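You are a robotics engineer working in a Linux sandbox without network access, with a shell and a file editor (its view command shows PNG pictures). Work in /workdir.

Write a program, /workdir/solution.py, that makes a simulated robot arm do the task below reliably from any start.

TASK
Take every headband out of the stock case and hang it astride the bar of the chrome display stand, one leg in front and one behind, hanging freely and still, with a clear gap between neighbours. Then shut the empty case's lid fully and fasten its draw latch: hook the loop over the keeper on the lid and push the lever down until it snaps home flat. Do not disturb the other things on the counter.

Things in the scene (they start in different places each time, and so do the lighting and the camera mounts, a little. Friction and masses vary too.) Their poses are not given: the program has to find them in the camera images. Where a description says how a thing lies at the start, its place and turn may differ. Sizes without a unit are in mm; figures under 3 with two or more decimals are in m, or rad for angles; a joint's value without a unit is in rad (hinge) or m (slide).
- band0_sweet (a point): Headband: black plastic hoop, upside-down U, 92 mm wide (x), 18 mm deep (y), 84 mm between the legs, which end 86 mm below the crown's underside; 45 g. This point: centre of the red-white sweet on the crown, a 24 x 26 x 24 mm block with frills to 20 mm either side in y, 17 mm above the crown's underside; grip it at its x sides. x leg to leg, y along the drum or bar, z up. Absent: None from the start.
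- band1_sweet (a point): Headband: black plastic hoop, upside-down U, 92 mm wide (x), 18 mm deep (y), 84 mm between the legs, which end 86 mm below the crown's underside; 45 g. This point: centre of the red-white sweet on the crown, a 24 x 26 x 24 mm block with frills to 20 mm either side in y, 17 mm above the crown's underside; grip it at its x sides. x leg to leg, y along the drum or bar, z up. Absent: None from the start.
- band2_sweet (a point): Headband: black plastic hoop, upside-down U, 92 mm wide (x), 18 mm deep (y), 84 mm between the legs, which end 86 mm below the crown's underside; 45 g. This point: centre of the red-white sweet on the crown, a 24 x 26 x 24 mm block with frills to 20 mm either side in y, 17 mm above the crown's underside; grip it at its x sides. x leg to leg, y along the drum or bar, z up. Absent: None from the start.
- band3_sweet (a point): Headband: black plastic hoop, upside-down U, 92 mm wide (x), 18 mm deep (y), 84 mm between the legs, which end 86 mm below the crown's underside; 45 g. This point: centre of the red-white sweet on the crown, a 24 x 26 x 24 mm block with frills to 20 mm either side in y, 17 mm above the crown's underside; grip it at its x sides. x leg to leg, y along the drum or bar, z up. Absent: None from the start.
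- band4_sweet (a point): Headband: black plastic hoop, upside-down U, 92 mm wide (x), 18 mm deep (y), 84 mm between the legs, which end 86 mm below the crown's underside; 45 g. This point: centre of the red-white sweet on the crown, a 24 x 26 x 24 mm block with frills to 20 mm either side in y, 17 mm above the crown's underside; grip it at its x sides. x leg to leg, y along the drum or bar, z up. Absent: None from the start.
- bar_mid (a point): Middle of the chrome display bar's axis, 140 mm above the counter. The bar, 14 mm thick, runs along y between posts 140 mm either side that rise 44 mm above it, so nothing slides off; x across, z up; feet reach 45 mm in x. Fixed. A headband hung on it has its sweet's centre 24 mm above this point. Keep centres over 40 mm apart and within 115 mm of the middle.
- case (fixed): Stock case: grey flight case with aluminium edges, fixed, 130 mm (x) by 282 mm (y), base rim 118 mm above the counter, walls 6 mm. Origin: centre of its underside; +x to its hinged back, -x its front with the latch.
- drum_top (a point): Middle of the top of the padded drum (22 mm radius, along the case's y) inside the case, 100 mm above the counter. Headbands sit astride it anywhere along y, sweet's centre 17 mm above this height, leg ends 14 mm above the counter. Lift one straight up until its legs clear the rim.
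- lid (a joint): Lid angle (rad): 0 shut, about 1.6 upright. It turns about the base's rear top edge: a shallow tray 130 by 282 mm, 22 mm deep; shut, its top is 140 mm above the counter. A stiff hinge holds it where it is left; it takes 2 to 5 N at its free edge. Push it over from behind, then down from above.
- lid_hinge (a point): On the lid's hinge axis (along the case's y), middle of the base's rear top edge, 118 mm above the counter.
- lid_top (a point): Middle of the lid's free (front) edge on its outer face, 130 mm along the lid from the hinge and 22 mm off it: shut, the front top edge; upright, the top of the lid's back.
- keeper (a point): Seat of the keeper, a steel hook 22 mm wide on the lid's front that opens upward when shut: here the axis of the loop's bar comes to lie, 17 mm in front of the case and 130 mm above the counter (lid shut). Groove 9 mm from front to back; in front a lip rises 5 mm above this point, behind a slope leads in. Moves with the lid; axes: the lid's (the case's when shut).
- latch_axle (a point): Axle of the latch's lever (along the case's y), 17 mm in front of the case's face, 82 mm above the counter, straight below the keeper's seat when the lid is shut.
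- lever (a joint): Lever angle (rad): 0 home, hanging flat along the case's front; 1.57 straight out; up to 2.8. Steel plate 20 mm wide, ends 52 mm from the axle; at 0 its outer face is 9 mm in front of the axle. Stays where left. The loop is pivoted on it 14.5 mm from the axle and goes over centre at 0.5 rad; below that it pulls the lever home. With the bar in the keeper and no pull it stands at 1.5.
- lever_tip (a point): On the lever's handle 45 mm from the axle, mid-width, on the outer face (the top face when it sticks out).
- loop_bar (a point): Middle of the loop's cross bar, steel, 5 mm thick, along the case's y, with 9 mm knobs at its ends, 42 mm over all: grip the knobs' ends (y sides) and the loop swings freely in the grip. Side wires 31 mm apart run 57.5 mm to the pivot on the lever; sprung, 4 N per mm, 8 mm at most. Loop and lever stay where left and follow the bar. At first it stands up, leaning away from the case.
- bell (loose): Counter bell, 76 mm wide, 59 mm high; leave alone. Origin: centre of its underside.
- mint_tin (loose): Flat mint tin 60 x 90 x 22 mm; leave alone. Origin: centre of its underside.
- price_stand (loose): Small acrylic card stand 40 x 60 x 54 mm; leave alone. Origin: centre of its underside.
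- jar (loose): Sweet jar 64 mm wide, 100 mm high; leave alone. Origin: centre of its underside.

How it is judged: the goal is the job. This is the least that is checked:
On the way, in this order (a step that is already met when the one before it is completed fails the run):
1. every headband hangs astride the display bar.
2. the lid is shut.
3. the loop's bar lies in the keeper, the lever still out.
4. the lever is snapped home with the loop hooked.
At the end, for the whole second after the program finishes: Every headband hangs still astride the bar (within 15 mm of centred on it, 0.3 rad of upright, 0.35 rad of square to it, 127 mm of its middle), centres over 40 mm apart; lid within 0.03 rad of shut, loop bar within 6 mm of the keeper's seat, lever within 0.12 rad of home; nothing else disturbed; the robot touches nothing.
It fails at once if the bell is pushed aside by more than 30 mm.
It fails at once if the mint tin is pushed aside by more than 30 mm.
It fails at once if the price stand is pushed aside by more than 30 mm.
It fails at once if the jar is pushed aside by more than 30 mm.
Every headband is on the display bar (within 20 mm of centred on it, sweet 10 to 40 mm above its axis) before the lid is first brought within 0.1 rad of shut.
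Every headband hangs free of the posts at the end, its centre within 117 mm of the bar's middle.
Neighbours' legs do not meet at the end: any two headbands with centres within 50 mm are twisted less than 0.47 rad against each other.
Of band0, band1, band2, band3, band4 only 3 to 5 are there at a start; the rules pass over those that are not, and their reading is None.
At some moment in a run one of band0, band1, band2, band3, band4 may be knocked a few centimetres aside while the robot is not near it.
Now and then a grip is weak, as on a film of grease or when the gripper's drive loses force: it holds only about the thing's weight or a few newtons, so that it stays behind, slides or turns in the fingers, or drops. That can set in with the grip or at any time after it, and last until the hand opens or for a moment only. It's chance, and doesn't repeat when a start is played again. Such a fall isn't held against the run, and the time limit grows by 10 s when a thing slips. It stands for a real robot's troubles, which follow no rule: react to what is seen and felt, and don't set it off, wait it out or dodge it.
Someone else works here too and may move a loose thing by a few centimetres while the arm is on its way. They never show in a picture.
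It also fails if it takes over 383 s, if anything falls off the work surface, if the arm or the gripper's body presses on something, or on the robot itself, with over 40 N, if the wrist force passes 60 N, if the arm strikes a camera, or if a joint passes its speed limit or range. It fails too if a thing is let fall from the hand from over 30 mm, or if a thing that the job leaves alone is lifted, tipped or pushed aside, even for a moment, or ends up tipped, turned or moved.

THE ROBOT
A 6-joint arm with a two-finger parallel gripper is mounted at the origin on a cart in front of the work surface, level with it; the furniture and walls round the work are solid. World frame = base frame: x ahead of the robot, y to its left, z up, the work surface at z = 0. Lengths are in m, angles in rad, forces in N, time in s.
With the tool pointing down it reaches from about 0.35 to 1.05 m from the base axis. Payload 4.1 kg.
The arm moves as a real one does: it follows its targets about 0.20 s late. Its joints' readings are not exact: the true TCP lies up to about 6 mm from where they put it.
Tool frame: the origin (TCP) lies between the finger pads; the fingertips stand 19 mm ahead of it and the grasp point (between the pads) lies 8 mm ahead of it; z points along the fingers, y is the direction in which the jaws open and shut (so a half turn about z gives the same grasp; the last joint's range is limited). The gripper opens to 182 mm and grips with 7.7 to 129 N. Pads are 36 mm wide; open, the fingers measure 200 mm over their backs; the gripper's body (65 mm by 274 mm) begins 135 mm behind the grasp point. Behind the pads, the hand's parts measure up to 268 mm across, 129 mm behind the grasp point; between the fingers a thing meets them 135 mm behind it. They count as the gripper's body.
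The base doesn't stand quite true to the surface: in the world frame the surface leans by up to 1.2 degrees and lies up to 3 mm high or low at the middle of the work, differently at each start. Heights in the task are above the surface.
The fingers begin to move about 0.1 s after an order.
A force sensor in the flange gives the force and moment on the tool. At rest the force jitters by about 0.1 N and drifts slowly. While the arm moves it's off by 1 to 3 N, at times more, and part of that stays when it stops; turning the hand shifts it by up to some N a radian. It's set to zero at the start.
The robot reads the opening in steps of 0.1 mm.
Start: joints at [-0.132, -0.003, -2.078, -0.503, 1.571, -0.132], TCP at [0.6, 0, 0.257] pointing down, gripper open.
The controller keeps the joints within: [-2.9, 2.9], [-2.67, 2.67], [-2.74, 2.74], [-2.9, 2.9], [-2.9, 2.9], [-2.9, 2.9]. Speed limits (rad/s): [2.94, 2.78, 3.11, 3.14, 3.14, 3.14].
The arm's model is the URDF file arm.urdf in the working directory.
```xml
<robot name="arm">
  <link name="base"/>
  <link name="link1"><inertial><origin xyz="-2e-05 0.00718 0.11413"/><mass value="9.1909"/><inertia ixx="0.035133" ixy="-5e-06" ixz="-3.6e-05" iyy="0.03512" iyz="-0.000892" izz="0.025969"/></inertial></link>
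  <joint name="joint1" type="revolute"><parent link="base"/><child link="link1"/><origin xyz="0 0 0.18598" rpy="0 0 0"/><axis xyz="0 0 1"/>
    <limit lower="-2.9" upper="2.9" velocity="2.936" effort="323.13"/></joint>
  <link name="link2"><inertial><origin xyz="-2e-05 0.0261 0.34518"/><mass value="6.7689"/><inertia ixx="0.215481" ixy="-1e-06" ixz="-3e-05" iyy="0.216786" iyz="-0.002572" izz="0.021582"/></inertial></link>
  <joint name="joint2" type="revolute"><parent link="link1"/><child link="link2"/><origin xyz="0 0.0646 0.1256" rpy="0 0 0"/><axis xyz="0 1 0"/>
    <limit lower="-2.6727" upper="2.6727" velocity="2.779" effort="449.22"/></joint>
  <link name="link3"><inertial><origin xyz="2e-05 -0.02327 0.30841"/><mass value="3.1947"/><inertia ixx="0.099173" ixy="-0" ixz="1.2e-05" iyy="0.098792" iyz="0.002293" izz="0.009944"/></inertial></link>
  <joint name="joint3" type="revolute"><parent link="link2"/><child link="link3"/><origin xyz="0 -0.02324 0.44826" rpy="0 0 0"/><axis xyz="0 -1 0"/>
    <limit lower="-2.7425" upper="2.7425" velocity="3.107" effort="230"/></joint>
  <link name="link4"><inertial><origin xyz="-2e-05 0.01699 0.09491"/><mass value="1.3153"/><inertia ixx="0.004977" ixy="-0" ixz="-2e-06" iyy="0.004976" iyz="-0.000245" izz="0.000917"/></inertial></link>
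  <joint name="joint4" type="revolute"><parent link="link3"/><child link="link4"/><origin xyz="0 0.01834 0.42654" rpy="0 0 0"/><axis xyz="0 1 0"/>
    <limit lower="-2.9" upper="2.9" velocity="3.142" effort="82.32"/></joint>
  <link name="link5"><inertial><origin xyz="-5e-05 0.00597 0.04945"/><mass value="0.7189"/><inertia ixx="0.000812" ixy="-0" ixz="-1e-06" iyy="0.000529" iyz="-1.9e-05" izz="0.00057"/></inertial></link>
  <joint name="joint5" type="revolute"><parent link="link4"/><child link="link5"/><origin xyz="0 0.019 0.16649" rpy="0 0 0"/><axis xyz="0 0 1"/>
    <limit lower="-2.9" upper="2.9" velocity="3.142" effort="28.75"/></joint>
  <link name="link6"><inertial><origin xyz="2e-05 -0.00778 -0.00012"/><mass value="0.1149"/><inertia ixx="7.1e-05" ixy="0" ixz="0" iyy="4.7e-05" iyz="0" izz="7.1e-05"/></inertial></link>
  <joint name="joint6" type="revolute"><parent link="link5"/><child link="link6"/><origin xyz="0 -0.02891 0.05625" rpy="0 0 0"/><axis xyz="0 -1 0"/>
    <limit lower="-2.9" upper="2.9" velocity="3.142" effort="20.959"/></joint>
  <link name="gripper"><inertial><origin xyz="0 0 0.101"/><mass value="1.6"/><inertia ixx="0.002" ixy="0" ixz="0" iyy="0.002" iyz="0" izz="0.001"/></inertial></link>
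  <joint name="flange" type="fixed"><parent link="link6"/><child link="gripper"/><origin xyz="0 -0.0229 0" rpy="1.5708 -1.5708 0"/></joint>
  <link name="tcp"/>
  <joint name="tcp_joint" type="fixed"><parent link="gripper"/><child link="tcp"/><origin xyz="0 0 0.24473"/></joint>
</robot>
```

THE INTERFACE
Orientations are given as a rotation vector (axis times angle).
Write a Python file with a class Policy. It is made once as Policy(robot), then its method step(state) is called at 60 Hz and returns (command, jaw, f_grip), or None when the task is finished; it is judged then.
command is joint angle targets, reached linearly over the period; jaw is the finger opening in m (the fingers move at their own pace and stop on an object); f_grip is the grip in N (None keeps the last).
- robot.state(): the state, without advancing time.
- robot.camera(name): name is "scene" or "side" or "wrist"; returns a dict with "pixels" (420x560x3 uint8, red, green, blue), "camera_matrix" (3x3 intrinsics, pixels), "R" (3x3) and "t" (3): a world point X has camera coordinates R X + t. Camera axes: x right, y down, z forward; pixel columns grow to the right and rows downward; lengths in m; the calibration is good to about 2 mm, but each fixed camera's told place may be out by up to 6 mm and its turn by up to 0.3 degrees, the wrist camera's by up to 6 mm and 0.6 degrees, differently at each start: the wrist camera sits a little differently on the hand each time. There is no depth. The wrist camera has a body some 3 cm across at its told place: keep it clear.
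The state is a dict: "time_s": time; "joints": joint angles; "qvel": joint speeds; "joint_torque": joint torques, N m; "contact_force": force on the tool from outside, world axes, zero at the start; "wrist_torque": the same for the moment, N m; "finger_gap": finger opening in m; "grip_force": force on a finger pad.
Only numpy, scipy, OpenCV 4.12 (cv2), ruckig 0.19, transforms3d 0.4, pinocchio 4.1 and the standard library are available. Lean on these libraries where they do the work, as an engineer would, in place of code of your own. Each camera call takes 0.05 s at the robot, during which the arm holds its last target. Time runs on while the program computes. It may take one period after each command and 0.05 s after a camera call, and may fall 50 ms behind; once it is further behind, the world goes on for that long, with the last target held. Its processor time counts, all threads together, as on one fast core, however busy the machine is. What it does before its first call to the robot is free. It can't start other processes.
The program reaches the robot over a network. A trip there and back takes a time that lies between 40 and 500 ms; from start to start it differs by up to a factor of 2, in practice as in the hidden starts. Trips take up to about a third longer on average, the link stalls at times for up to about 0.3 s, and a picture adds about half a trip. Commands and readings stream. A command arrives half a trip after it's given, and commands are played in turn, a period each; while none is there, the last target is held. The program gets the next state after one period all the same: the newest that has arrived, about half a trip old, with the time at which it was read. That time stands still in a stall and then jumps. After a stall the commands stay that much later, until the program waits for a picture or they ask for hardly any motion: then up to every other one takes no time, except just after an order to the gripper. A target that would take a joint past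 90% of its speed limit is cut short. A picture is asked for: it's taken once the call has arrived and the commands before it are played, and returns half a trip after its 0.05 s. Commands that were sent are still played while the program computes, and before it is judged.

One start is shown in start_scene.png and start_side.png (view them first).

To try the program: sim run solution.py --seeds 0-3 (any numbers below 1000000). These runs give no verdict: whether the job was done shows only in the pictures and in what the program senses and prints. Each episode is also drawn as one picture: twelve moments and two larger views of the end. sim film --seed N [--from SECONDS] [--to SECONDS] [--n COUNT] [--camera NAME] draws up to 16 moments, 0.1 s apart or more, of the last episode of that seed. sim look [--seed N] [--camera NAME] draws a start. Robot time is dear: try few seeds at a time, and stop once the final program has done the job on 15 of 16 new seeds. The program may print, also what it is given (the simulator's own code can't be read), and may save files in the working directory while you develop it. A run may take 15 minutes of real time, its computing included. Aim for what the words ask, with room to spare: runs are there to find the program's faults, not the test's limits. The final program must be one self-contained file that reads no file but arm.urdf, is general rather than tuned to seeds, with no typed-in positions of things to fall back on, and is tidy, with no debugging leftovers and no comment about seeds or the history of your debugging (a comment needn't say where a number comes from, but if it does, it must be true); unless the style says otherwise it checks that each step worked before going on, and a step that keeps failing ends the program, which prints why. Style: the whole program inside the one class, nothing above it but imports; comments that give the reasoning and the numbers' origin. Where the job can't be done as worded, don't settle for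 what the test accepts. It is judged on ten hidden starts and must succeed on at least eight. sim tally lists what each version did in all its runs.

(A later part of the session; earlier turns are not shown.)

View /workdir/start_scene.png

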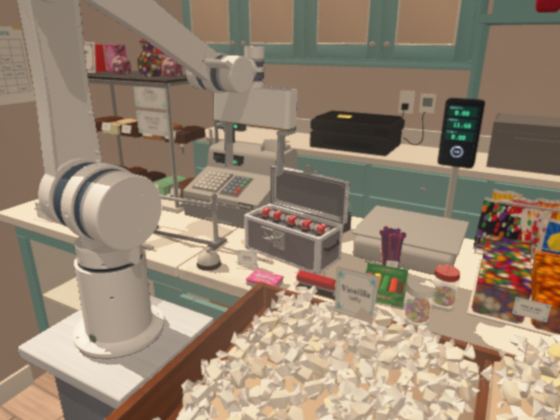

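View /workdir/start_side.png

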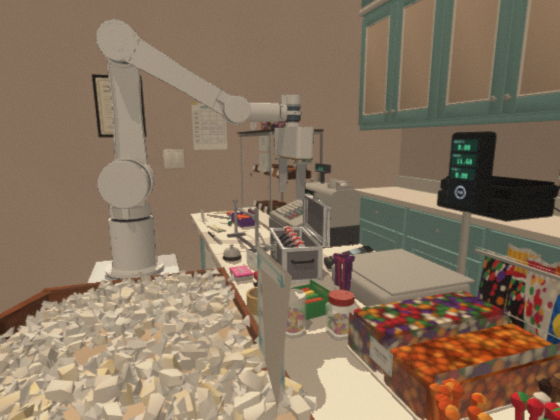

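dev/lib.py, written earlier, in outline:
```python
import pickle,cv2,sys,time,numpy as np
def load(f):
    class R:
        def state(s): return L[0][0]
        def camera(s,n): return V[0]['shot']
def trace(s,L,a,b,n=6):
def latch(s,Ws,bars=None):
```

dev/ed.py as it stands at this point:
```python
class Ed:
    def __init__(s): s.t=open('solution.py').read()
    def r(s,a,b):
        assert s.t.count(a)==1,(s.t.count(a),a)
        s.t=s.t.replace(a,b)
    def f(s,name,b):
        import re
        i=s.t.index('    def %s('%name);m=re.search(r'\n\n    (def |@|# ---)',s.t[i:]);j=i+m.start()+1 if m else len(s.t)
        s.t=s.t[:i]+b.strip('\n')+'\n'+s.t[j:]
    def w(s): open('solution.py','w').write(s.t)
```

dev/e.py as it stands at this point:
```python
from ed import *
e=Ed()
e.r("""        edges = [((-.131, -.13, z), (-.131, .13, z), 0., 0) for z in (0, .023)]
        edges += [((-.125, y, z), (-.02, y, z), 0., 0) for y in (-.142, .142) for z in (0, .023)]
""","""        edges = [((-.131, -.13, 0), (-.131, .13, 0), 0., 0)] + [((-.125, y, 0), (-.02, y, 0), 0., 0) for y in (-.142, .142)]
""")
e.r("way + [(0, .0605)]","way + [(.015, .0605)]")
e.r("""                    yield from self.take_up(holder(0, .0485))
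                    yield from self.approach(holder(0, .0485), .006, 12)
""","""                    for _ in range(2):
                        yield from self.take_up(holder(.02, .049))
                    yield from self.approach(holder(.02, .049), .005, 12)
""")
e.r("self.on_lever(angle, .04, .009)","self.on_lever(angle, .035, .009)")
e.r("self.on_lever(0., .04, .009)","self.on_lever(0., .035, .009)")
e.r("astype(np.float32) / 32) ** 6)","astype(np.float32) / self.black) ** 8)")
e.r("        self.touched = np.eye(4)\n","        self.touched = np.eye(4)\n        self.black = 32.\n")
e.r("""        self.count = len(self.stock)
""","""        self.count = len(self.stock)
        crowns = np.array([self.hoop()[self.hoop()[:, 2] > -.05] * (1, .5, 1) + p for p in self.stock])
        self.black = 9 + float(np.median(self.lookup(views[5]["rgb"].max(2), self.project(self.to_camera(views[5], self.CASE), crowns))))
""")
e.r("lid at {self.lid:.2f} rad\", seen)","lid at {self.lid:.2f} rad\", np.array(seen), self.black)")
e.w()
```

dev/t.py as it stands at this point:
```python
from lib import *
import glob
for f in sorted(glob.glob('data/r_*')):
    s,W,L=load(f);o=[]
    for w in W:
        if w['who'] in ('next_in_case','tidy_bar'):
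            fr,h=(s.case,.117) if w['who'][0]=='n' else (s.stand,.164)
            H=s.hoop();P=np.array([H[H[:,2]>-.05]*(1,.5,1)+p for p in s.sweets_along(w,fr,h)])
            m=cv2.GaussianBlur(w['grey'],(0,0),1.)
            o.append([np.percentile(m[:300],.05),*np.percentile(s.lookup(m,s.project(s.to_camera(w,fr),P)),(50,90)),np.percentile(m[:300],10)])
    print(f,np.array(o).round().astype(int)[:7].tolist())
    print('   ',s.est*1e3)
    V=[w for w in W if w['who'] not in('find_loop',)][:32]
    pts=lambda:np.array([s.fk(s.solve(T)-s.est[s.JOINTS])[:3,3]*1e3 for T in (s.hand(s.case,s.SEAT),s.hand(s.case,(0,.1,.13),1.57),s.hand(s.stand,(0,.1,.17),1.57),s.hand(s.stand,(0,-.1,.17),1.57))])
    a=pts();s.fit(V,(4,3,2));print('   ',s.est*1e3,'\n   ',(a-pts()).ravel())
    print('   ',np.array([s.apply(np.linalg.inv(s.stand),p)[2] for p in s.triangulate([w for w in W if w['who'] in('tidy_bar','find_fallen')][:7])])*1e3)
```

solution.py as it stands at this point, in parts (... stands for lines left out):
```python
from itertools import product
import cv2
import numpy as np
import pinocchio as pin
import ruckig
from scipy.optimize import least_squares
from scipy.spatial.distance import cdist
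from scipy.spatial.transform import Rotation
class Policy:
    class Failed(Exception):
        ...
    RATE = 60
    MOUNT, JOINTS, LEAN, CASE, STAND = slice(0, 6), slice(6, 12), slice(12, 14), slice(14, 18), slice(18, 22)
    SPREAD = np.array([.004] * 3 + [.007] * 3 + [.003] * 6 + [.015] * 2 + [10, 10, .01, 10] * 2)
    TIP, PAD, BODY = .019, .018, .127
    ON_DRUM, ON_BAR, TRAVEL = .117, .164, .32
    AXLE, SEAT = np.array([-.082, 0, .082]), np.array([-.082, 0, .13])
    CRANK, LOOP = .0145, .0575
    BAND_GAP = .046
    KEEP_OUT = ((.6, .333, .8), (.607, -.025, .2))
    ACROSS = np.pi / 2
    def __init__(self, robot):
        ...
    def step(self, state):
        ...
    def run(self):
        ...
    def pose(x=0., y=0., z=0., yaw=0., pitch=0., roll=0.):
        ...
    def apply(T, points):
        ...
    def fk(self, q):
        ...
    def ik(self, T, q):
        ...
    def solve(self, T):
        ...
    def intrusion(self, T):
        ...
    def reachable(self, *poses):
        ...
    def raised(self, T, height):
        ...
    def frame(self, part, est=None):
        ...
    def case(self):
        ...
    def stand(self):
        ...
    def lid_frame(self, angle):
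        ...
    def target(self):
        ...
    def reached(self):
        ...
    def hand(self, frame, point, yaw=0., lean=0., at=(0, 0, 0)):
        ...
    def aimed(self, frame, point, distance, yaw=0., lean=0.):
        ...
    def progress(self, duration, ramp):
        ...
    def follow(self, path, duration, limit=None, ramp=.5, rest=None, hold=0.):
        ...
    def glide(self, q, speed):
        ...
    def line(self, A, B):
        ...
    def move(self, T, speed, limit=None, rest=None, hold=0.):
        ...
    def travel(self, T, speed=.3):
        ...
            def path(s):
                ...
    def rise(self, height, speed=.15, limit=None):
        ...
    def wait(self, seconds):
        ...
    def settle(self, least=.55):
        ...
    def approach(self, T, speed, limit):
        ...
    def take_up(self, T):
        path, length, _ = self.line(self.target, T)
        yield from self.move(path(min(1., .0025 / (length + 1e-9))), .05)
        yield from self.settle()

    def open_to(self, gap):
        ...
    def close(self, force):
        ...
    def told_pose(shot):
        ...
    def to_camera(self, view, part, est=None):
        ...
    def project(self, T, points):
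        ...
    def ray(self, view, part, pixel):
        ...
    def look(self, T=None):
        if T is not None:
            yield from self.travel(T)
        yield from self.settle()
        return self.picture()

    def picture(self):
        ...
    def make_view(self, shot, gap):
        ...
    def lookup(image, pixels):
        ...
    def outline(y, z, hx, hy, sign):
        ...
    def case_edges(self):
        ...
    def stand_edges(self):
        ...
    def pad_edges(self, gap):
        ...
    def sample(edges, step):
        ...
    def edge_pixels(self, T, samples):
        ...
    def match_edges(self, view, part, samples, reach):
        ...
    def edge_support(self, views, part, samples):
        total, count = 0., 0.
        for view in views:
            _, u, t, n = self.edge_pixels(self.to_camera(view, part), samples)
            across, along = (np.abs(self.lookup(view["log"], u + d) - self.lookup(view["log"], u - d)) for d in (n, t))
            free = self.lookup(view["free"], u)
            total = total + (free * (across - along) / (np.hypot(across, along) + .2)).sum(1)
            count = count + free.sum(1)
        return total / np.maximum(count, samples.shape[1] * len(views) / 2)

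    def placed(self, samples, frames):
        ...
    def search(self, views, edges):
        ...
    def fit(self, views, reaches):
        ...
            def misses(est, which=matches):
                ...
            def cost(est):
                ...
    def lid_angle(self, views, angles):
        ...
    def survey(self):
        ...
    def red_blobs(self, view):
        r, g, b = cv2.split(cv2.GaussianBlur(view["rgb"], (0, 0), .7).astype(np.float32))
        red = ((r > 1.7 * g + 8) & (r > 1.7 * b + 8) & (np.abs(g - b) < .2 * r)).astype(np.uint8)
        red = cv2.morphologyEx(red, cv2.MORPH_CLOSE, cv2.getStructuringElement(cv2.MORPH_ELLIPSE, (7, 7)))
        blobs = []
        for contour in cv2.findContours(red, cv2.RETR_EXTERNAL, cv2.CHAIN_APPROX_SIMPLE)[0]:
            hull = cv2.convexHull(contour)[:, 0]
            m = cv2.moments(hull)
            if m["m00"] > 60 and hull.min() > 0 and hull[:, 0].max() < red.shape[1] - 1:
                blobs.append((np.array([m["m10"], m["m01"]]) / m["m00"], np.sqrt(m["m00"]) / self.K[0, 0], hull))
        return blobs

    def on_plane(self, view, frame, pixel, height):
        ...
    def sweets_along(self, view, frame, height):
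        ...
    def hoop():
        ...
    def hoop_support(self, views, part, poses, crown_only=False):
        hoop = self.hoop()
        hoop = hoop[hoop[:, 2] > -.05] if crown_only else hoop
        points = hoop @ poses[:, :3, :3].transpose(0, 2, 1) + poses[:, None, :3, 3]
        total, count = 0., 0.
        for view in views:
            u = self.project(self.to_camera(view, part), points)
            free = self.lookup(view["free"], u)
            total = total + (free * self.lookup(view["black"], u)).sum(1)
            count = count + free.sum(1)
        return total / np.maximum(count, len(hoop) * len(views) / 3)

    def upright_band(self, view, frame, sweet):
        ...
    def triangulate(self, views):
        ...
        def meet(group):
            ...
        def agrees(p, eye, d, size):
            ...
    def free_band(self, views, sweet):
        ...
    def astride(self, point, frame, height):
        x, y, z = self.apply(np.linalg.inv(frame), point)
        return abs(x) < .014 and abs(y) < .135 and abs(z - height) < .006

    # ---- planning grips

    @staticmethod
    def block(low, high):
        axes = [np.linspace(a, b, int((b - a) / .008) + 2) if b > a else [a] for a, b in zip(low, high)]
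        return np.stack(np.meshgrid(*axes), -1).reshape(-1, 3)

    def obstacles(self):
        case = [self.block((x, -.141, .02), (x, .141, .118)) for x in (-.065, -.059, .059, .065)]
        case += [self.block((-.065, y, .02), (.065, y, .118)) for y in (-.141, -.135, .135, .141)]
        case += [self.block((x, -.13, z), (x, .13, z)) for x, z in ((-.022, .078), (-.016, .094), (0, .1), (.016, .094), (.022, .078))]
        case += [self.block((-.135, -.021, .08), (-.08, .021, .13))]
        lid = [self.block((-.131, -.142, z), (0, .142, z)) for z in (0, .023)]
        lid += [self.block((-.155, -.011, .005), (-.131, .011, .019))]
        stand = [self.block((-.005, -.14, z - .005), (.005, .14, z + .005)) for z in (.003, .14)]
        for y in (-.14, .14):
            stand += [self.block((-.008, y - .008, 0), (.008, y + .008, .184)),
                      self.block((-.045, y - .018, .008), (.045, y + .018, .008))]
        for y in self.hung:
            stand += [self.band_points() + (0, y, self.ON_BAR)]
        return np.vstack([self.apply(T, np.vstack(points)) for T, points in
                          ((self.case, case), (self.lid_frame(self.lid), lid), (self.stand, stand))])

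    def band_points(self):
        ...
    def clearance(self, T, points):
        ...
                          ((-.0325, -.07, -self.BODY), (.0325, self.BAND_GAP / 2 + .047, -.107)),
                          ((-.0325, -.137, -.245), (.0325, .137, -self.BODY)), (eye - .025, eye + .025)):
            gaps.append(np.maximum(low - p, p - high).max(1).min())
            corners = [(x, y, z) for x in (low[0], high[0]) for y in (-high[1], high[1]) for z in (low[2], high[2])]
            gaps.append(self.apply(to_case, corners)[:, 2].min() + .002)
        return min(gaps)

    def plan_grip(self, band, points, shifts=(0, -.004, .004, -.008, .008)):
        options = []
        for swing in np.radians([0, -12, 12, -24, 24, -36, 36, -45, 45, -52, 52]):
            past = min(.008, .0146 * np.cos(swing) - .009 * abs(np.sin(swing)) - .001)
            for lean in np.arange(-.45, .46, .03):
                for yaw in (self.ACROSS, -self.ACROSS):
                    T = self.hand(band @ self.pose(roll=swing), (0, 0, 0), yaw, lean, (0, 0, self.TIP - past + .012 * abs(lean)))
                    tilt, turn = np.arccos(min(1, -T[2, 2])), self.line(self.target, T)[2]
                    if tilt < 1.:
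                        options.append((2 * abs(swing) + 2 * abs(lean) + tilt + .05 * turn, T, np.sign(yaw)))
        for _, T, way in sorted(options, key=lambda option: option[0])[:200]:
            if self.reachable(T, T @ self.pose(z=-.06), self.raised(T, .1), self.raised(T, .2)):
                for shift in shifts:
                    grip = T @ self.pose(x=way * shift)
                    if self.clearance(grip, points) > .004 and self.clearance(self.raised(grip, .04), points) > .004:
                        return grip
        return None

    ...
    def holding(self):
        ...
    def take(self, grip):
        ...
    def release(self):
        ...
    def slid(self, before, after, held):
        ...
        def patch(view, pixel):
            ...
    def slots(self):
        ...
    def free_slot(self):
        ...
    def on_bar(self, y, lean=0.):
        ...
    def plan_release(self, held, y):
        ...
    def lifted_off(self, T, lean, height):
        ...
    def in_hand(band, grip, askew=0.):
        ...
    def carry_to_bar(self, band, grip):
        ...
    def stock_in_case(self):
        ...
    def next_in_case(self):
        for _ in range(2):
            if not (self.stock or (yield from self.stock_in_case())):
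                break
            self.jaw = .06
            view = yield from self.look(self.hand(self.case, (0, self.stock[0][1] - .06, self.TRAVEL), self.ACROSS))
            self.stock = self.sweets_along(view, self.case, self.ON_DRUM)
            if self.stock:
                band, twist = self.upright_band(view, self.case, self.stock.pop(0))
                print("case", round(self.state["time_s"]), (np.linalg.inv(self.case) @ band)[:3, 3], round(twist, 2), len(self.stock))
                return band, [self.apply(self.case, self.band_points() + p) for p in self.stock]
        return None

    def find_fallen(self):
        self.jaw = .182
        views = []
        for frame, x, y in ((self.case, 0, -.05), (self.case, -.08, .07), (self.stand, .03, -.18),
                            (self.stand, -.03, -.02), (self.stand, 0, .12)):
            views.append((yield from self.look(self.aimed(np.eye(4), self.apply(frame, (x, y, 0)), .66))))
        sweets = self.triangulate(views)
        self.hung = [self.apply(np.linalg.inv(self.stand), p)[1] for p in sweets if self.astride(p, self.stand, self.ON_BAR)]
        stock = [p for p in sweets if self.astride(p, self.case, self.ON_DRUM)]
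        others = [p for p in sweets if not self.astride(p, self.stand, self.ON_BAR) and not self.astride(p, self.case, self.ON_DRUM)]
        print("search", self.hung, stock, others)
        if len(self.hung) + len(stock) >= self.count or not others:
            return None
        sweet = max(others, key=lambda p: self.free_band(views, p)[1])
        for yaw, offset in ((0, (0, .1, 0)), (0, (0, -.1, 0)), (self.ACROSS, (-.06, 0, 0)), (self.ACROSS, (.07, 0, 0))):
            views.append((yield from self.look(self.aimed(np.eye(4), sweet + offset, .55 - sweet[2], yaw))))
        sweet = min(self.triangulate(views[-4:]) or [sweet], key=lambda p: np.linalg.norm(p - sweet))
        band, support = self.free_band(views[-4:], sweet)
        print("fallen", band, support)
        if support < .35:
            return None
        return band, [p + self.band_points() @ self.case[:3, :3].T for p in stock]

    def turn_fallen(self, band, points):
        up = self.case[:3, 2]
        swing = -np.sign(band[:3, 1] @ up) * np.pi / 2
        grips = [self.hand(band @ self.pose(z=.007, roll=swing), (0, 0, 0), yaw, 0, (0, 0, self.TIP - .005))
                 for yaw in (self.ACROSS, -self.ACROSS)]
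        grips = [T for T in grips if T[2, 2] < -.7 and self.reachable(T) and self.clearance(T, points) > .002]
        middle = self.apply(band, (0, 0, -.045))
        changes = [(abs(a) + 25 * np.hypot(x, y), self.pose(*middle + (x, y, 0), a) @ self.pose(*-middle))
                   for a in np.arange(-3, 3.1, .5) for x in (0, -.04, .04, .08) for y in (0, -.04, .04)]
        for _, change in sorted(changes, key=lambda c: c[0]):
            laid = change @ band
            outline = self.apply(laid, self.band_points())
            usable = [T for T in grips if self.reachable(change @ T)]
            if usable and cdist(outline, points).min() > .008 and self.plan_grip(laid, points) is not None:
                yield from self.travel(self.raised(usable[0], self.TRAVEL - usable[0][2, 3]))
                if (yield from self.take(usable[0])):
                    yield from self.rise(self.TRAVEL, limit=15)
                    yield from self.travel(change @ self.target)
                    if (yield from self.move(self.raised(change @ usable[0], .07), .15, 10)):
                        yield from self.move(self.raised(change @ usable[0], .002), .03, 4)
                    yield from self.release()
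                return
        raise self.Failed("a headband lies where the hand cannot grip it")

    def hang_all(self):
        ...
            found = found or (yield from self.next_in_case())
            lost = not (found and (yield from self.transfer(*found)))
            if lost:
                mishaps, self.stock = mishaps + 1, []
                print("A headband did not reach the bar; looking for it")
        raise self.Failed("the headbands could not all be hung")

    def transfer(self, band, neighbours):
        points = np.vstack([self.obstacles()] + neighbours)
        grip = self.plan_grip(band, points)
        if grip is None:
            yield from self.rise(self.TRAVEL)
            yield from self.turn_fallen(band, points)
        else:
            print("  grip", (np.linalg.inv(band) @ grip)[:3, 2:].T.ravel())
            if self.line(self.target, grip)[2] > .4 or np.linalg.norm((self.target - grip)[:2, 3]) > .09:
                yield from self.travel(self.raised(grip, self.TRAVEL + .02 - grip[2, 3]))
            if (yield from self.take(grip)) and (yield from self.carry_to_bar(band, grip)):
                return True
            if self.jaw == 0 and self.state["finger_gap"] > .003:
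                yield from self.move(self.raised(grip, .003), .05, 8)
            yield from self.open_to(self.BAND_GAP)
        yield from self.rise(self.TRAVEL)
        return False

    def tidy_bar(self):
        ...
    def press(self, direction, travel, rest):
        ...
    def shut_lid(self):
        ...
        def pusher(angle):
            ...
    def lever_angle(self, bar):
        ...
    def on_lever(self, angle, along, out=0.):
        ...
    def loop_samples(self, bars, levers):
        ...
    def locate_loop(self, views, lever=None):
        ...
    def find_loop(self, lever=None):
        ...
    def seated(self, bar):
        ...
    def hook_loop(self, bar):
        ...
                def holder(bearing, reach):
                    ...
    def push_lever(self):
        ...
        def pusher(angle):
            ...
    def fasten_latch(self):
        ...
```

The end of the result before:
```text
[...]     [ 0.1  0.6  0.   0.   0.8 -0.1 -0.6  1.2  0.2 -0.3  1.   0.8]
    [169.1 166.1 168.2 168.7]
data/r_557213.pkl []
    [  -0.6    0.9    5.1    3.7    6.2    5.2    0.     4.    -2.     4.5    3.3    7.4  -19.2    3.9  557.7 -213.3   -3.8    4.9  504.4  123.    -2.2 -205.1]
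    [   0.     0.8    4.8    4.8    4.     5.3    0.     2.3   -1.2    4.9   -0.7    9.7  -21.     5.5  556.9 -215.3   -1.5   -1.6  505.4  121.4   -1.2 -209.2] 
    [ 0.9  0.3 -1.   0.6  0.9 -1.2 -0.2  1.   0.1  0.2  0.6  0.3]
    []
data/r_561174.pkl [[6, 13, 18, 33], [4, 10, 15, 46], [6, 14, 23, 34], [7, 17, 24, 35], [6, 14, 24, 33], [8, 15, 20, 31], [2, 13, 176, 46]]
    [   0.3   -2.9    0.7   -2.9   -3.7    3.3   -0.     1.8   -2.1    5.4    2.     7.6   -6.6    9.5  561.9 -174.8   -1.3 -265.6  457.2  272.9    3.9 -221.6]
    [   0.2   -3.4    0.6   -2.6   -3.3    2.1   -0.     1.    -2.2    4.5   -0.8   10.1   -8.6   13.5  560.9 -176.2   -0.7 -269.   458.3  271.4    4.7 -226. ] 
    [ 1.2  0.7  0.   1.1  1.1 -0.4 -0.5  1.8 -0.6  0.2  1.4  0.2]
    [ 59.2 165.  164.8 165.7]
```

```bash
cd /workdir; cat > dev/t.py <<'E'
from lib import *
np.set_printoptions(precision=2)
for f in ('554204','557183','557150'):
  s,W,L=load(f'data/r_{f}.pkl');A=W;W=[w for w in W if w['who'] in ('survey','next_in_case','stock_in_case')]+[w for w in W if w['who']=='carry_to_bar'][:4]
  M=[]
  for v in W:
    for part,sm in ((s.CASE,s.sample(s.case_edges(),.012)),(s.STAND,s.sample(s.stand_edges(),.008)),(s.MOUNT,s.sample(s.pad_edges(v['gap']),.005))):
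        m=s.match_edges(v,part,sm,3.5)
        if len(m[0])>8 and (part is not s.MOUNT or v['gap']>.08): M.append((v,part,*m))
  def res(x):
    e=x[:22];o=[]
    for v,part,p,u,n in M:
        p=p.copy()
        if part is s.STAND:
            ft=p[:,2]<.05;p[ft,1]+=np.sign(p[ft,1])*x[25];p[~ft,2]+=x[24]
        w=s.project(s.to_camera(v,part,e),p)-s.K[:2,2]
        w=w*(1+x[23]+x[22]*(w**2).sum(1)/396**2)[:,None]+s.K[:2,2]
        o.append(((w-u)*n).sum(1))
    return np.concatenate(o)
  for name,idx in (('base',[]),('k1,f',[22,23]),('geom',[24,25]),('all',range(22,26))):
    sg=np.r_[s.SPREAD,.05,.02,.01,.01];fr=np.r_[np.arange(22),list(idx)].astype(int);x=np.r_[s.est,np.zeros(4)]
    def c(z):
        x[fr]=z;r=res(x);return np.r_[np.sign(r)*.7*np.sqrt(np.log1p((r/.7)**2)),z/sg[fr]]
    r=least_squares(c,x[fr].copy(),x_scale=.003,max_nfev=15);x[fr]=r.x
    print(name,round(r.cost,1),(x[:22]*1e3).round(1),'\n       ',x[22:]*1e3)
  T=[w for w in A if w['who']=='tidy_bar'][:2]
  for w in T: print([round(b[1]*s.apply(s.to_camera(w,s.STAND),s.on_plane(w,s.stand,b[0],.164))[2]*1e3,1) for b in s.red_blobs(w)])
  for i in range(1,len(L)):
    if 'release' in L[i][3] and 'release' not in L[i-1][3]: print('rel',np.array([L[k][0]['contact_force'][2] for k in range(i-60,i+70,10)]))
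E
OPENBLAS_NUM_THREADS=1 python3 dev/t.py
```

```text
base 166.8 [  -1.4   -0.1    4.1    2.1   -2.2   -2.8   -0.     1.1   -2.6    4.    -0.5   11.5   10.6   -5.2  554.7 -204.9   -1.3   61.6  460.4  255.8   -3.4  204.9] 
        [0. 0. 0. 0.]
k1,f 163.4 [  -1.4   -0.3    5.4    2.1   -2.1   -3.2   -0.     0.8   -2.2    4.7   -0.6   11.5   10.1   -5.6  554.6 -204.9   -0.6   61.8  460.3  255.8   -2.5  205. ] 
        [ 5.46 -5.44  0.    0.  ]
geom 156.7 [  -1.5   -0.2    4.2    2.    -1.8   -3.2   -0.     0.6   -3.5    4.8    0.1   10.2   10.9   -4.5  554.  -204.1   -1.7   63.1  459.2  255.8   -3.2  206.1] 
        [ 0.    0.    1.86 -0.54]
all 156.1 [  -1.4   -0.2    4.1    2.1   -1.9   -2.9   -0.     0.8   -3.4    4.7   -0.4   10.5   11.1   -4.7  553.9 -204.4   -1.9   62.8  459.3  255.6   -3.7  205.7] 
        [ 3.39  0.07  2.17 -0.47]
[np.float64(21.7), np.float64(21.6), np.float64(22.0), np.float64(23.4)]
[np.float64(21.1), np.float64(13.7), np.float64(21.5), np.float64(23.0)]
rel [-1.05 -0.57 -0.89 -0.57 -1.18 -0.62 -0.7  -0.87 -0.38 -0.31 -0.13 -0.18 -0.27]
rel [-0.23 -1.03 -0.95 -0.85 -0.64 -0.95 -0.77 -0.67 -0.66 -0.4  -0.26 -0.3  -0.36]
rel [-0.18 -0.53 -0.89 -0.38 -0.38 -0.61 -0.43 -0.49 -0.42 -0.41 -0.11 -0.32 -0.26]
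rel [-0.79 -0.94 -0.42 -0.37 -0.46 -0.82 -0.72 -0.53 -0.52 -0.15 -0.13 -0.09 -0.12]
base 128.5 [   1.     4.    -1.8    8.8   -0.3    6.8   -0.     2.4   -1.2    4.6   -0.    10.8   10.1   -3.3  557.3 -183.5    1.9 -105.3  507.   306.3    0.8 -167.2] 
        [0. 0. 0. 0.]
k1,f 126.2 [   0.9    3.8   -0.5    8.7   -0.2    6.1   -0.     1.1   -0.9    5.4   -0.1   10.8    9.5   -4.3  557.4 -183.7    3.1 -105.3  507.1  306.4    2.1 -167.1] 
        [ 0.92 -4.48  0.    0.  ]
geom 123.5 [   1.     4.    -1.6    8.8   -0.3    6.5   -0.     1.7   -2.5    4.6    0.    10.4   10.5   -2.5  556.7 -183.2    1.4 -104.9  506.3  306.     0.9 -166.8] 
        [ 0.    0.    0.48 -0.38]
all 123.5 [   1.     4.    -1.6    8.8   -0.3    6.5   -0.     1.7   -2.5    4.6    0.    10.4   10.5   -2.5  556.7 -183.2    1.4 -104.9  506.3  306.     0.9 -166.8] 
        [-0.08 -0.03  0.47 -0.38]
[np.float64(22.6), np.float64(22.9), np.float64(23.2), np.float64(23.6)]
[np.float64(22.3), np.float64(22.7), np.float64(22.9), np.float64(23.5)]
rel [-0.02 -0.28 -0.26 -0.04  0.7   0.2   0.26  0.32  0.32  0.72  0.83  0.84  0.84]
rel [-0.02 -0.28 -0.22 -0.23 -0.1  -0.33  0.25 -0.02 -0.09  0.37  0.55  0.33  0.35]
rel [-0.21  0.18 -0.41  0.24  0.36 -0.09 -0.19 -0.3  -0.18  0.33  0.43  0.26  0.44]
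rel [-0.44 -0.03 -0.23 -0.4  -0.37 -0.59 -0.62 -0.71 -0.68 -0.02 -0.   -0.11 -0.1 ]
base 140.7 [   3.4    1.4    3.6    7.9   -4.5    9.5   -0.     1.1   -2.9    3.8   -0.1   10.9  -11.4   16.1  557.6 -150.9    1.4  -43.2  509.2  278.5    7.9  145.3] 
        [0. 0. 0. 0.]
k1,f 136.8 [   3.3    1.2    5.     7.8   -4.3    8.9   -0.     0.7   -2.6    4.5   -0.1   10.9  -11.4   15.2  557.4 -151.     2.3  -43.1  509.   278.6    8.7  145.5] 
        [ 5.96 -5.78  0.    0.  ]
geom 132.0 [   3.4    1.3    3.8    7.9   -4.4    9.2   -0.     0.8   -4.5    3.7    0.4   10.2  -10.    17.3  556.7 -150.3    0.6  -42.4  508.   278.5    7.8  146.1] 
        [ 0.    0.    0.54 -0.54]
all 131.4 [   3.4    1.4    3.5    7.9   -4.4    9.4   -0.     0.9   -4.8    3.4    0.    10.3   -9.7   17.3  556.5 -150.4    0.2  -42.6  508.1  278.2    7.2  145.9] 
        [ 3.97  0.54  0.82 -0.51]
[np.float64(24.4), np.float64(24.2), np.float64(24.5), np.float64(24.6)]
[np.float64(10.9), np.float64(24.4), np.float64(24.0), np.float64(24.0), np.float64(23.9)]
rel [ 0.11 -0.5  -0.65 -0.7  -0.92 -0.59 -0.45 -0.49 -0.15 -0.23 -0.28 -0.28 -0.35]
rel [-0.32 -0.37 -0.54 -1.04 -0.94 -0.22 -0.52 -0.6  -0.16  0.34  0.17  0.25  0.21]
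rel [-0.17 -0.63 -0.24 -0.94 -0.73 -0.3  -0.5  -0.49 -0.38 -0.15 -0.16 -0.21 -0.09]
rel [ 0.05 -0.89 -0.19 -0.6  -0.58 -0.51 -0.53 -0.57 -0.54 -0.15 -0.26 -0.19 -0.26]
```

```bash
cd /workdir; cat > dev/e.py <<'E'
from ed import *
e=Ed()
e.r("""        red = ((r > 1.7 * g + 8) & (r > 1.7 * b + 8) & (np.abs(g - b) < .2 * r)).astype(np.uint8)
""","""        excess = r - (g + b) / 2
        red = ((excess > .25 * r + 5) & (np.abs(g - b) < .2 * excess + 2)).astype(np.uint8)
        red = cv2.morphologyEx(red, cv2.MORPH_OPEN, cv2.getStructuringElement(cv2.MORPH_CROSS, (3, 3)))
""")
import re
e.t=re.sub(r'        view\["black"\] = .*\n','        view["value"] = cv2.GaussianBlur(rgb.max(2).astype(np.float32), (0, 0), 1.)\n',e.t)
e.t=re.sub(r'        (self.black|crowns) = .*\n','',e.t)
e.r(", self.black)",")")
e.r("""            u = self.project(self.to_camera(view, part), points)
            free = self.lookup(view["free"], u)
            total = total + (free * self.lookup(view["black"], u)).sum(1)
""","""            T = self.to_camera(view, part)
            u = self.project(T, points)
            free = self.lookup(view["free"], u)
            if not free.any():
                continue
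            black = np.percentile(cv2.getRectSubPix(view["value"], (61, 61), tuple(self.project(T, poses[0, :3, 3]))), 4)
            total = total + (free * np.exp(np.minimum(black - self.lookup(view["value"], u), 0) / 25)).sum(1)
""")
e.r("""        total, count = 0., 0.
        for view in views:
            T =""","""        total, count = np.zeros((2, len(poses)))
        for view in views:
            T =""")
e.r("def plan_grip(self, band, points, shifts=(0, -.004, .004, -.008, .008)):","def plan_grip(self, band, points):")
e.r("for shift in shifts:","for shift in (0, -.004, .004, -.008, .008, -.011, .011, -.014, .014):")
e.r("self.block((-.008, y - .008, 0), (.008, y + .008, .184))","self.block((-.01, y - .01, 0), (.01, y + .01, .184))")
e.r("""            if self.stock:
                band, twist = self.upright_band(view, self.case, self.stock.pop(0))
                print("case", round(self.state["time_s"]), (np.linalg.inv(self.case) @ band)[:3, 3], round(twist, 2), len(self.stock))
                return band, [self.apply(self.case, self.band_points() + p) for p in self.stock]
""","""            for k, sweet in enumerate(self.stock):
                band, twist = self.upright_band(view, self.case, sweet)
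                others = self.stock[:k] + self.stock[k + 1:]
                grip = self.plan_grip(band, self.obstacles(others))
                print("case", round(self.state["time_s"]), sweet, round(twist, 2), len(self.stock))
                if grip is not None:
                    self.stock = others
                    return band, grip
""")
e.r("def obstacles(self):","def obstacles(self, stock=()):")
e.r("""        lid = [self.block(""","""        case += [self.band_points() + sweet for sweet in stock]
        lid = [self.block(""")
e.r("""        return band, [p + self.band_points() @ self.case[:3, :3].T for p in stock]
""","""        return band, self.plan_grip(band, self.obstacles([self.apply(np.linalg.inv(self.case), p) for p in stock]))
""")
e.r("""    def transfer(self, band, neighbours):
        points = np.vstack([self.obstacles()] + neighbours)
        grip = self.plan_grip(band, points)
""","""    def transfer(self, band, grip):
""")
e.r("self.turn_fallen(band, points)","self.turn_fallen(band)")
e.r("""    def turn_fallen(self, band, points):
        up = self.case[:3, 2]
""","""    def turn_fallen(self, band):
        up, points = self.case[:3, 2], self.obstacles()
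""")
e.r("abs(z - height) < .006","abs(z - height - .001) < .008")
e.t=e.t.replace(".0605",".061")
e.r("""                    for _ in range(2):
                        yield from self.take_up(holder""","""                    yield from self.settle()
                    for _ in range(2):
                        yield from self.take_up(holder""")
e.w()
E
python3 dev/e.py; cat > dev/t.py <<'E'
from lib import *
import glob
for f in sorted(glob.glob('data/r_*')):
    s,W,L=load(f);print(f)
    for w in W:
        if w['who'] in ('next_in_case','tidy_bar') and w['t']<170:
            fr,h=(s.case,.117) if w['who'][0]=='n' else (s.stand,.164)
            P=s.sweets_along(w,fr,h)
            print('   ',w['who'][:4],np.array([b[1]*s.apply(s.to_camera(w,fr),s.on_plane(w,fr,b[0],h))[2]*1e3 for b in s.red_blobs(w)]),np.array(P)[:,1]*1e3,np.array([s.upright_band(w,fr,p)[1] for p in P])*100)
    V=[w for w in W if w['who']=='find_fallen'][:5] or W[1:6]
    print('  H',np.array([s.apply(np.linalg.inv(s.stand),p)[2] for p in s.triangulate([w for w in W if w['who'] in('tidy_bar','find_fallen')][:7])])*1e3,[((p*1e3).round().tolist(),)+(lambda B,u:(round(float(B[2,2]),2),round(float(u),2)))(*s.free_band(V,p)) for p in s.triangulate(V)])
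E
OPENBLAS_NUM_THREADS=1 python3 dev/t.py
```

```text
data/r_540171.pkl
    next [10.5 36.1 25.  24.7] [ 56.5  -3.8 -41.3 -72.2] [ 0. -2.  5.  3.]
    next [34.2 35.7 24.7] [ -3.7 -42.8 -70.6] [-3.  3.  3.]
    next [10.8 19.9 43.8 36.3] [-43.6 -70.4] [3. 2.]
  H [] [([521.0, -280.0, 119.0], 1.0, 0.79), ([532.0, -220.0, 119.0], 1.0, 0.76), ([542.0, -175.0, 119.0], 1.0, 0.76), ([555.0, -116.0, 119.0], 1.0, 0.76), ([653.0, 99.0, 136.0], 0.61, 0.64), ([448.0, -454.0, 33.0], 0.66, 0.58)]
data/r_541180.pkl
    next [25.4 25.2 25.2 24.8] [109.7  49.3  -0.8 -47.8] [ 2. -2. -3.  3.]
    next [25.3 24.9 25.  24.3] [  49.6   -0.8  -48.  -100.5] [-2. -3.  3. -2.]
    next [24.9 24.9 24.8] [  -0.6  -48.1 -100.3] [-3.   1.7 -2. ]
    next [16.9 28.2 24.6  8.6 24.8] [ -47.9 -100.8] [ 2. -2.]
    next [24.1  9.1 31.6 40.9 24.5  9.9] [-100.6] [-2.]
    tidy [25.5 22.9 25.2 24.9 25.3 26. ] [  83.9   36.   -11.3  -57.6 -103.4] [ 6.8 -1.   1.   2.3 -5. ]
    tidy [25.  22.4 24.6 24.5 24.4 25.8] [  83.7   35.8  -11.9  -58.  -103.8] [ 7.   0.  -2.  -4.2  1.6]
  H [163.8 132.6 163.5 163.6 163.2 165. ] [([501.0, -274.0, 114.0], 1.0, 0.76), ([523.0, -226.0, 115.0], 1.0, 0.65), ([541.0, -183.0, 116.0], 0.98, 0.63), ([562.0, -136.0, 117.0], 1.0, 0.67), ([585.0, -81.0, 117.0], 1.0, 0.71), ([651.0, 97.0, 138.0], 0.93, 0.6), ([448.0, -454.0, 26.0], 0.98, 0.56)]
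data/r_548200.pkl
    next [13.8 49.2 25.4 25.1 24.8] [118.3  48.1   3.9] [-5.  1. -1.]
    next [25.3 50.  24.7 24.7] [  48.1    3.6 -111.1] [ 0. -1. -2.]
    next [12.3 25.  25.4 28.7 29.8 24.8] [   3.5 -110.7] [-1. -2.]
    next [29.6 25.1 47.8 50.6 25. ] [-111.1] [-3.]
    tidy [25.3 25.1 23.  24.9 26.2] [ 90.7  30.2 -30.1 -90. ] [-6.  0.  1. -5.]
    tidy [25.2 24.3 22.5 24.3 25.6] [ 90.3  30.  -30.4 -90.4] [-3.  -1.  -4.3 -1. ]
  H [162.7 165.7 129.3 162.6 163.2] [([507.0, -303.0, 115.0], 1.0, 0.78), ([551.0, -197.0, 115.0], 1.0, 0.7), ([567.0, -155.0, 116.0], 1.0, 0.67), ([590.0, -102.0, 115.0], 1.0, 0.66), ([652.0, 99.0, 133.0], 0.61, 0.62), ([368.0, -225.0, 3.0], -0.4, 0.53), ([448.0, -454.0, 31.0], 0.5, 0.5)]
data/r_554204.pkl
    next [24.9 48.5 24.4 24.1  9.5 24.2] [  55.8    2.   -50.  -107.4] [ 3.   3.   2.8 -2. ]
    next [24.1 53.1 24.2 24. ] [   1.9  -49.8 -107.7] [ 2.  4. -3.]
    next [14.7 13.7 23.7 53.2 24.2] [ -49.7 -107.2] [2. 0.]
    next [23.4 11.2 11.1 14.3 24.8 24.  53.8] [-107.2] [-3.]
    tidy [23.5 23.7 23.8 25.2] [112.   30.2 -30.1 -89.6] [-24.  -1.  -5.  -3.]
    tidy [23.5 22.5 23.1 24.9] [111.9  29.8 -30.1 -90.4] [-23.  -1.  -2.   0.]
  H [167.6 167.6 167.  166.2] [([479.0, 170.0, 165.0], 1.0, 0.58), ([441.0, 367.0, 162.0], 1.0, 0.67), ([454.0, 287.0, 164.0], 1.0, 0.64), ([467.0, 229.0, 165.0], 1.0, 0.58)]
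data/r_557150.pkl
    next [25.3 24.9 24.4 24.5] [109.8  56.3   0.8 -49.1] [-2. -1.  1.  1.]
    next [25.1 25.  25.  24.7] [ 56.2  -2.7 -48.9] [-2. -5.  0.]
    next [44.5 24.9 24.6] [ -2.7 -48.9] [-6.  1.]
    next [54.3 24.4] [-49.1] [0.]
    tidy [25.4 25.4 25.2 25.4] [  40.2   -8.4  -55.7 -104.2] [-1. -1.  1. -7.]
    tidy [12.2 24.8 24.9 24.8 24.5] [  40.    -8.8  -56.1 -104.3] [ 0. -1. -2. -1.]
  H [162.  163.8 164.4 163.3] [([555.0, -201.0, 118.0], 1.0, 0.75), ([557.0, -151.0, 120.0], 1.0, 0.76), ([559.0, -95.0, 120.0], 1.0, 0.76), ([561.0, -42.0, 121.0], 1.0, 0.77), ([650.0, 97.0, 140.0], -0.02, 0.64), ([454.0, -440.0, 53.0], 0.96, 0.66)]
data/r_557183.pkl
    next [25.2 24.8 24.7 24.4] [105.2  57.9   4.6 -50.2] [ 2. -2.  3.  0.]
    next [28.5 24.7 24.5  8.7 24.4] [ 57.7   4.5 -50.2] [-2.  1.  1.]
    next [44.9 24.7 24.3] [  4.7 -50.3] [1. 0.]
    next [13.1 54.4 24.5] [-50.] [-1.]
    tidy [24.8 24.5 24.6 24.4] [  40.1   -7.9  -56.1 -104.6] [ 0.  1.  0. -8.]
    tidy [24.1 24.3 24.3 24.4] [  40.    -8.1  -56.3 -104.7] [ 0.  0.  0. -2.]
  H [165.8 164.4 166.8 167.6] [([553.0, -232.0, 120.0], 1.0, 0.74), ([560.0, -178.0, 120.0], 1.0, 0.72), ([565.0, -125.0, 120.0], 1.0, 0.69), ([569.0, -77.0, 119.0], 1.0, 0.73), ([653.0, 99.0, 135.0], 0.59, 0.63), ([458.0, -432.0, 77.0], 0.96, 0.59), ([568.0, -438.0, 142.0], 0.63, 0.46)]
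data/r_557213.pkl
  H [] [([555.0, -160.0, 115.0], 1.0, 0.69), ([556.0, -112.0, 115.0], 1.0, 0.67), ([556.0, -208.0, 114.0], 1.0, 0.69), ([555.0, -316.0, 113.0], 1.0, 0.71), ([556.0, -261.0, 114.0], 0.9, 0.6), ([648.0, 99.0, 136.0], 0.53, 0.64)]
data/r_561174.pkl
    next [24.4 24.9 25.  26.2] [ 111.1    1.6 -104.3] [ 1. -1. -2.]
    next [11.9 25.2] [109.5] [3.]
    next [24.5 24.7 24.9] [   1.6 -104.3] [-1. -2.]
    next [15.8 25.1] [0.8] [0.]
    next [24.7 25. ] [-104.4] [-2.]
    next [42.7 25.2] [-105.2] [-1.]
    tidy [12.7 25.7 25.6 26.4] [ 72.2   0.5 -59.1] [4. 0. 3.]
    tidy [23.1 24.7 24.5 25.2] [ 72.5   0.9 -58.9] [4. 0. 3.]
  H [ 57.8 164.9 163.9 165.8] [([532.0, -276.0, 114.0], 1.0, 0.77), ([562.0, -174.0, 115.0], 1.0, 0.77), ([589.0, -69.0, 118.0], 1.0, 0.83), ([651.0, 98.0, 138.0], 0.22, 0.66), ([448.0, -453.0, 27.0], 0.65, 0.7)]
```

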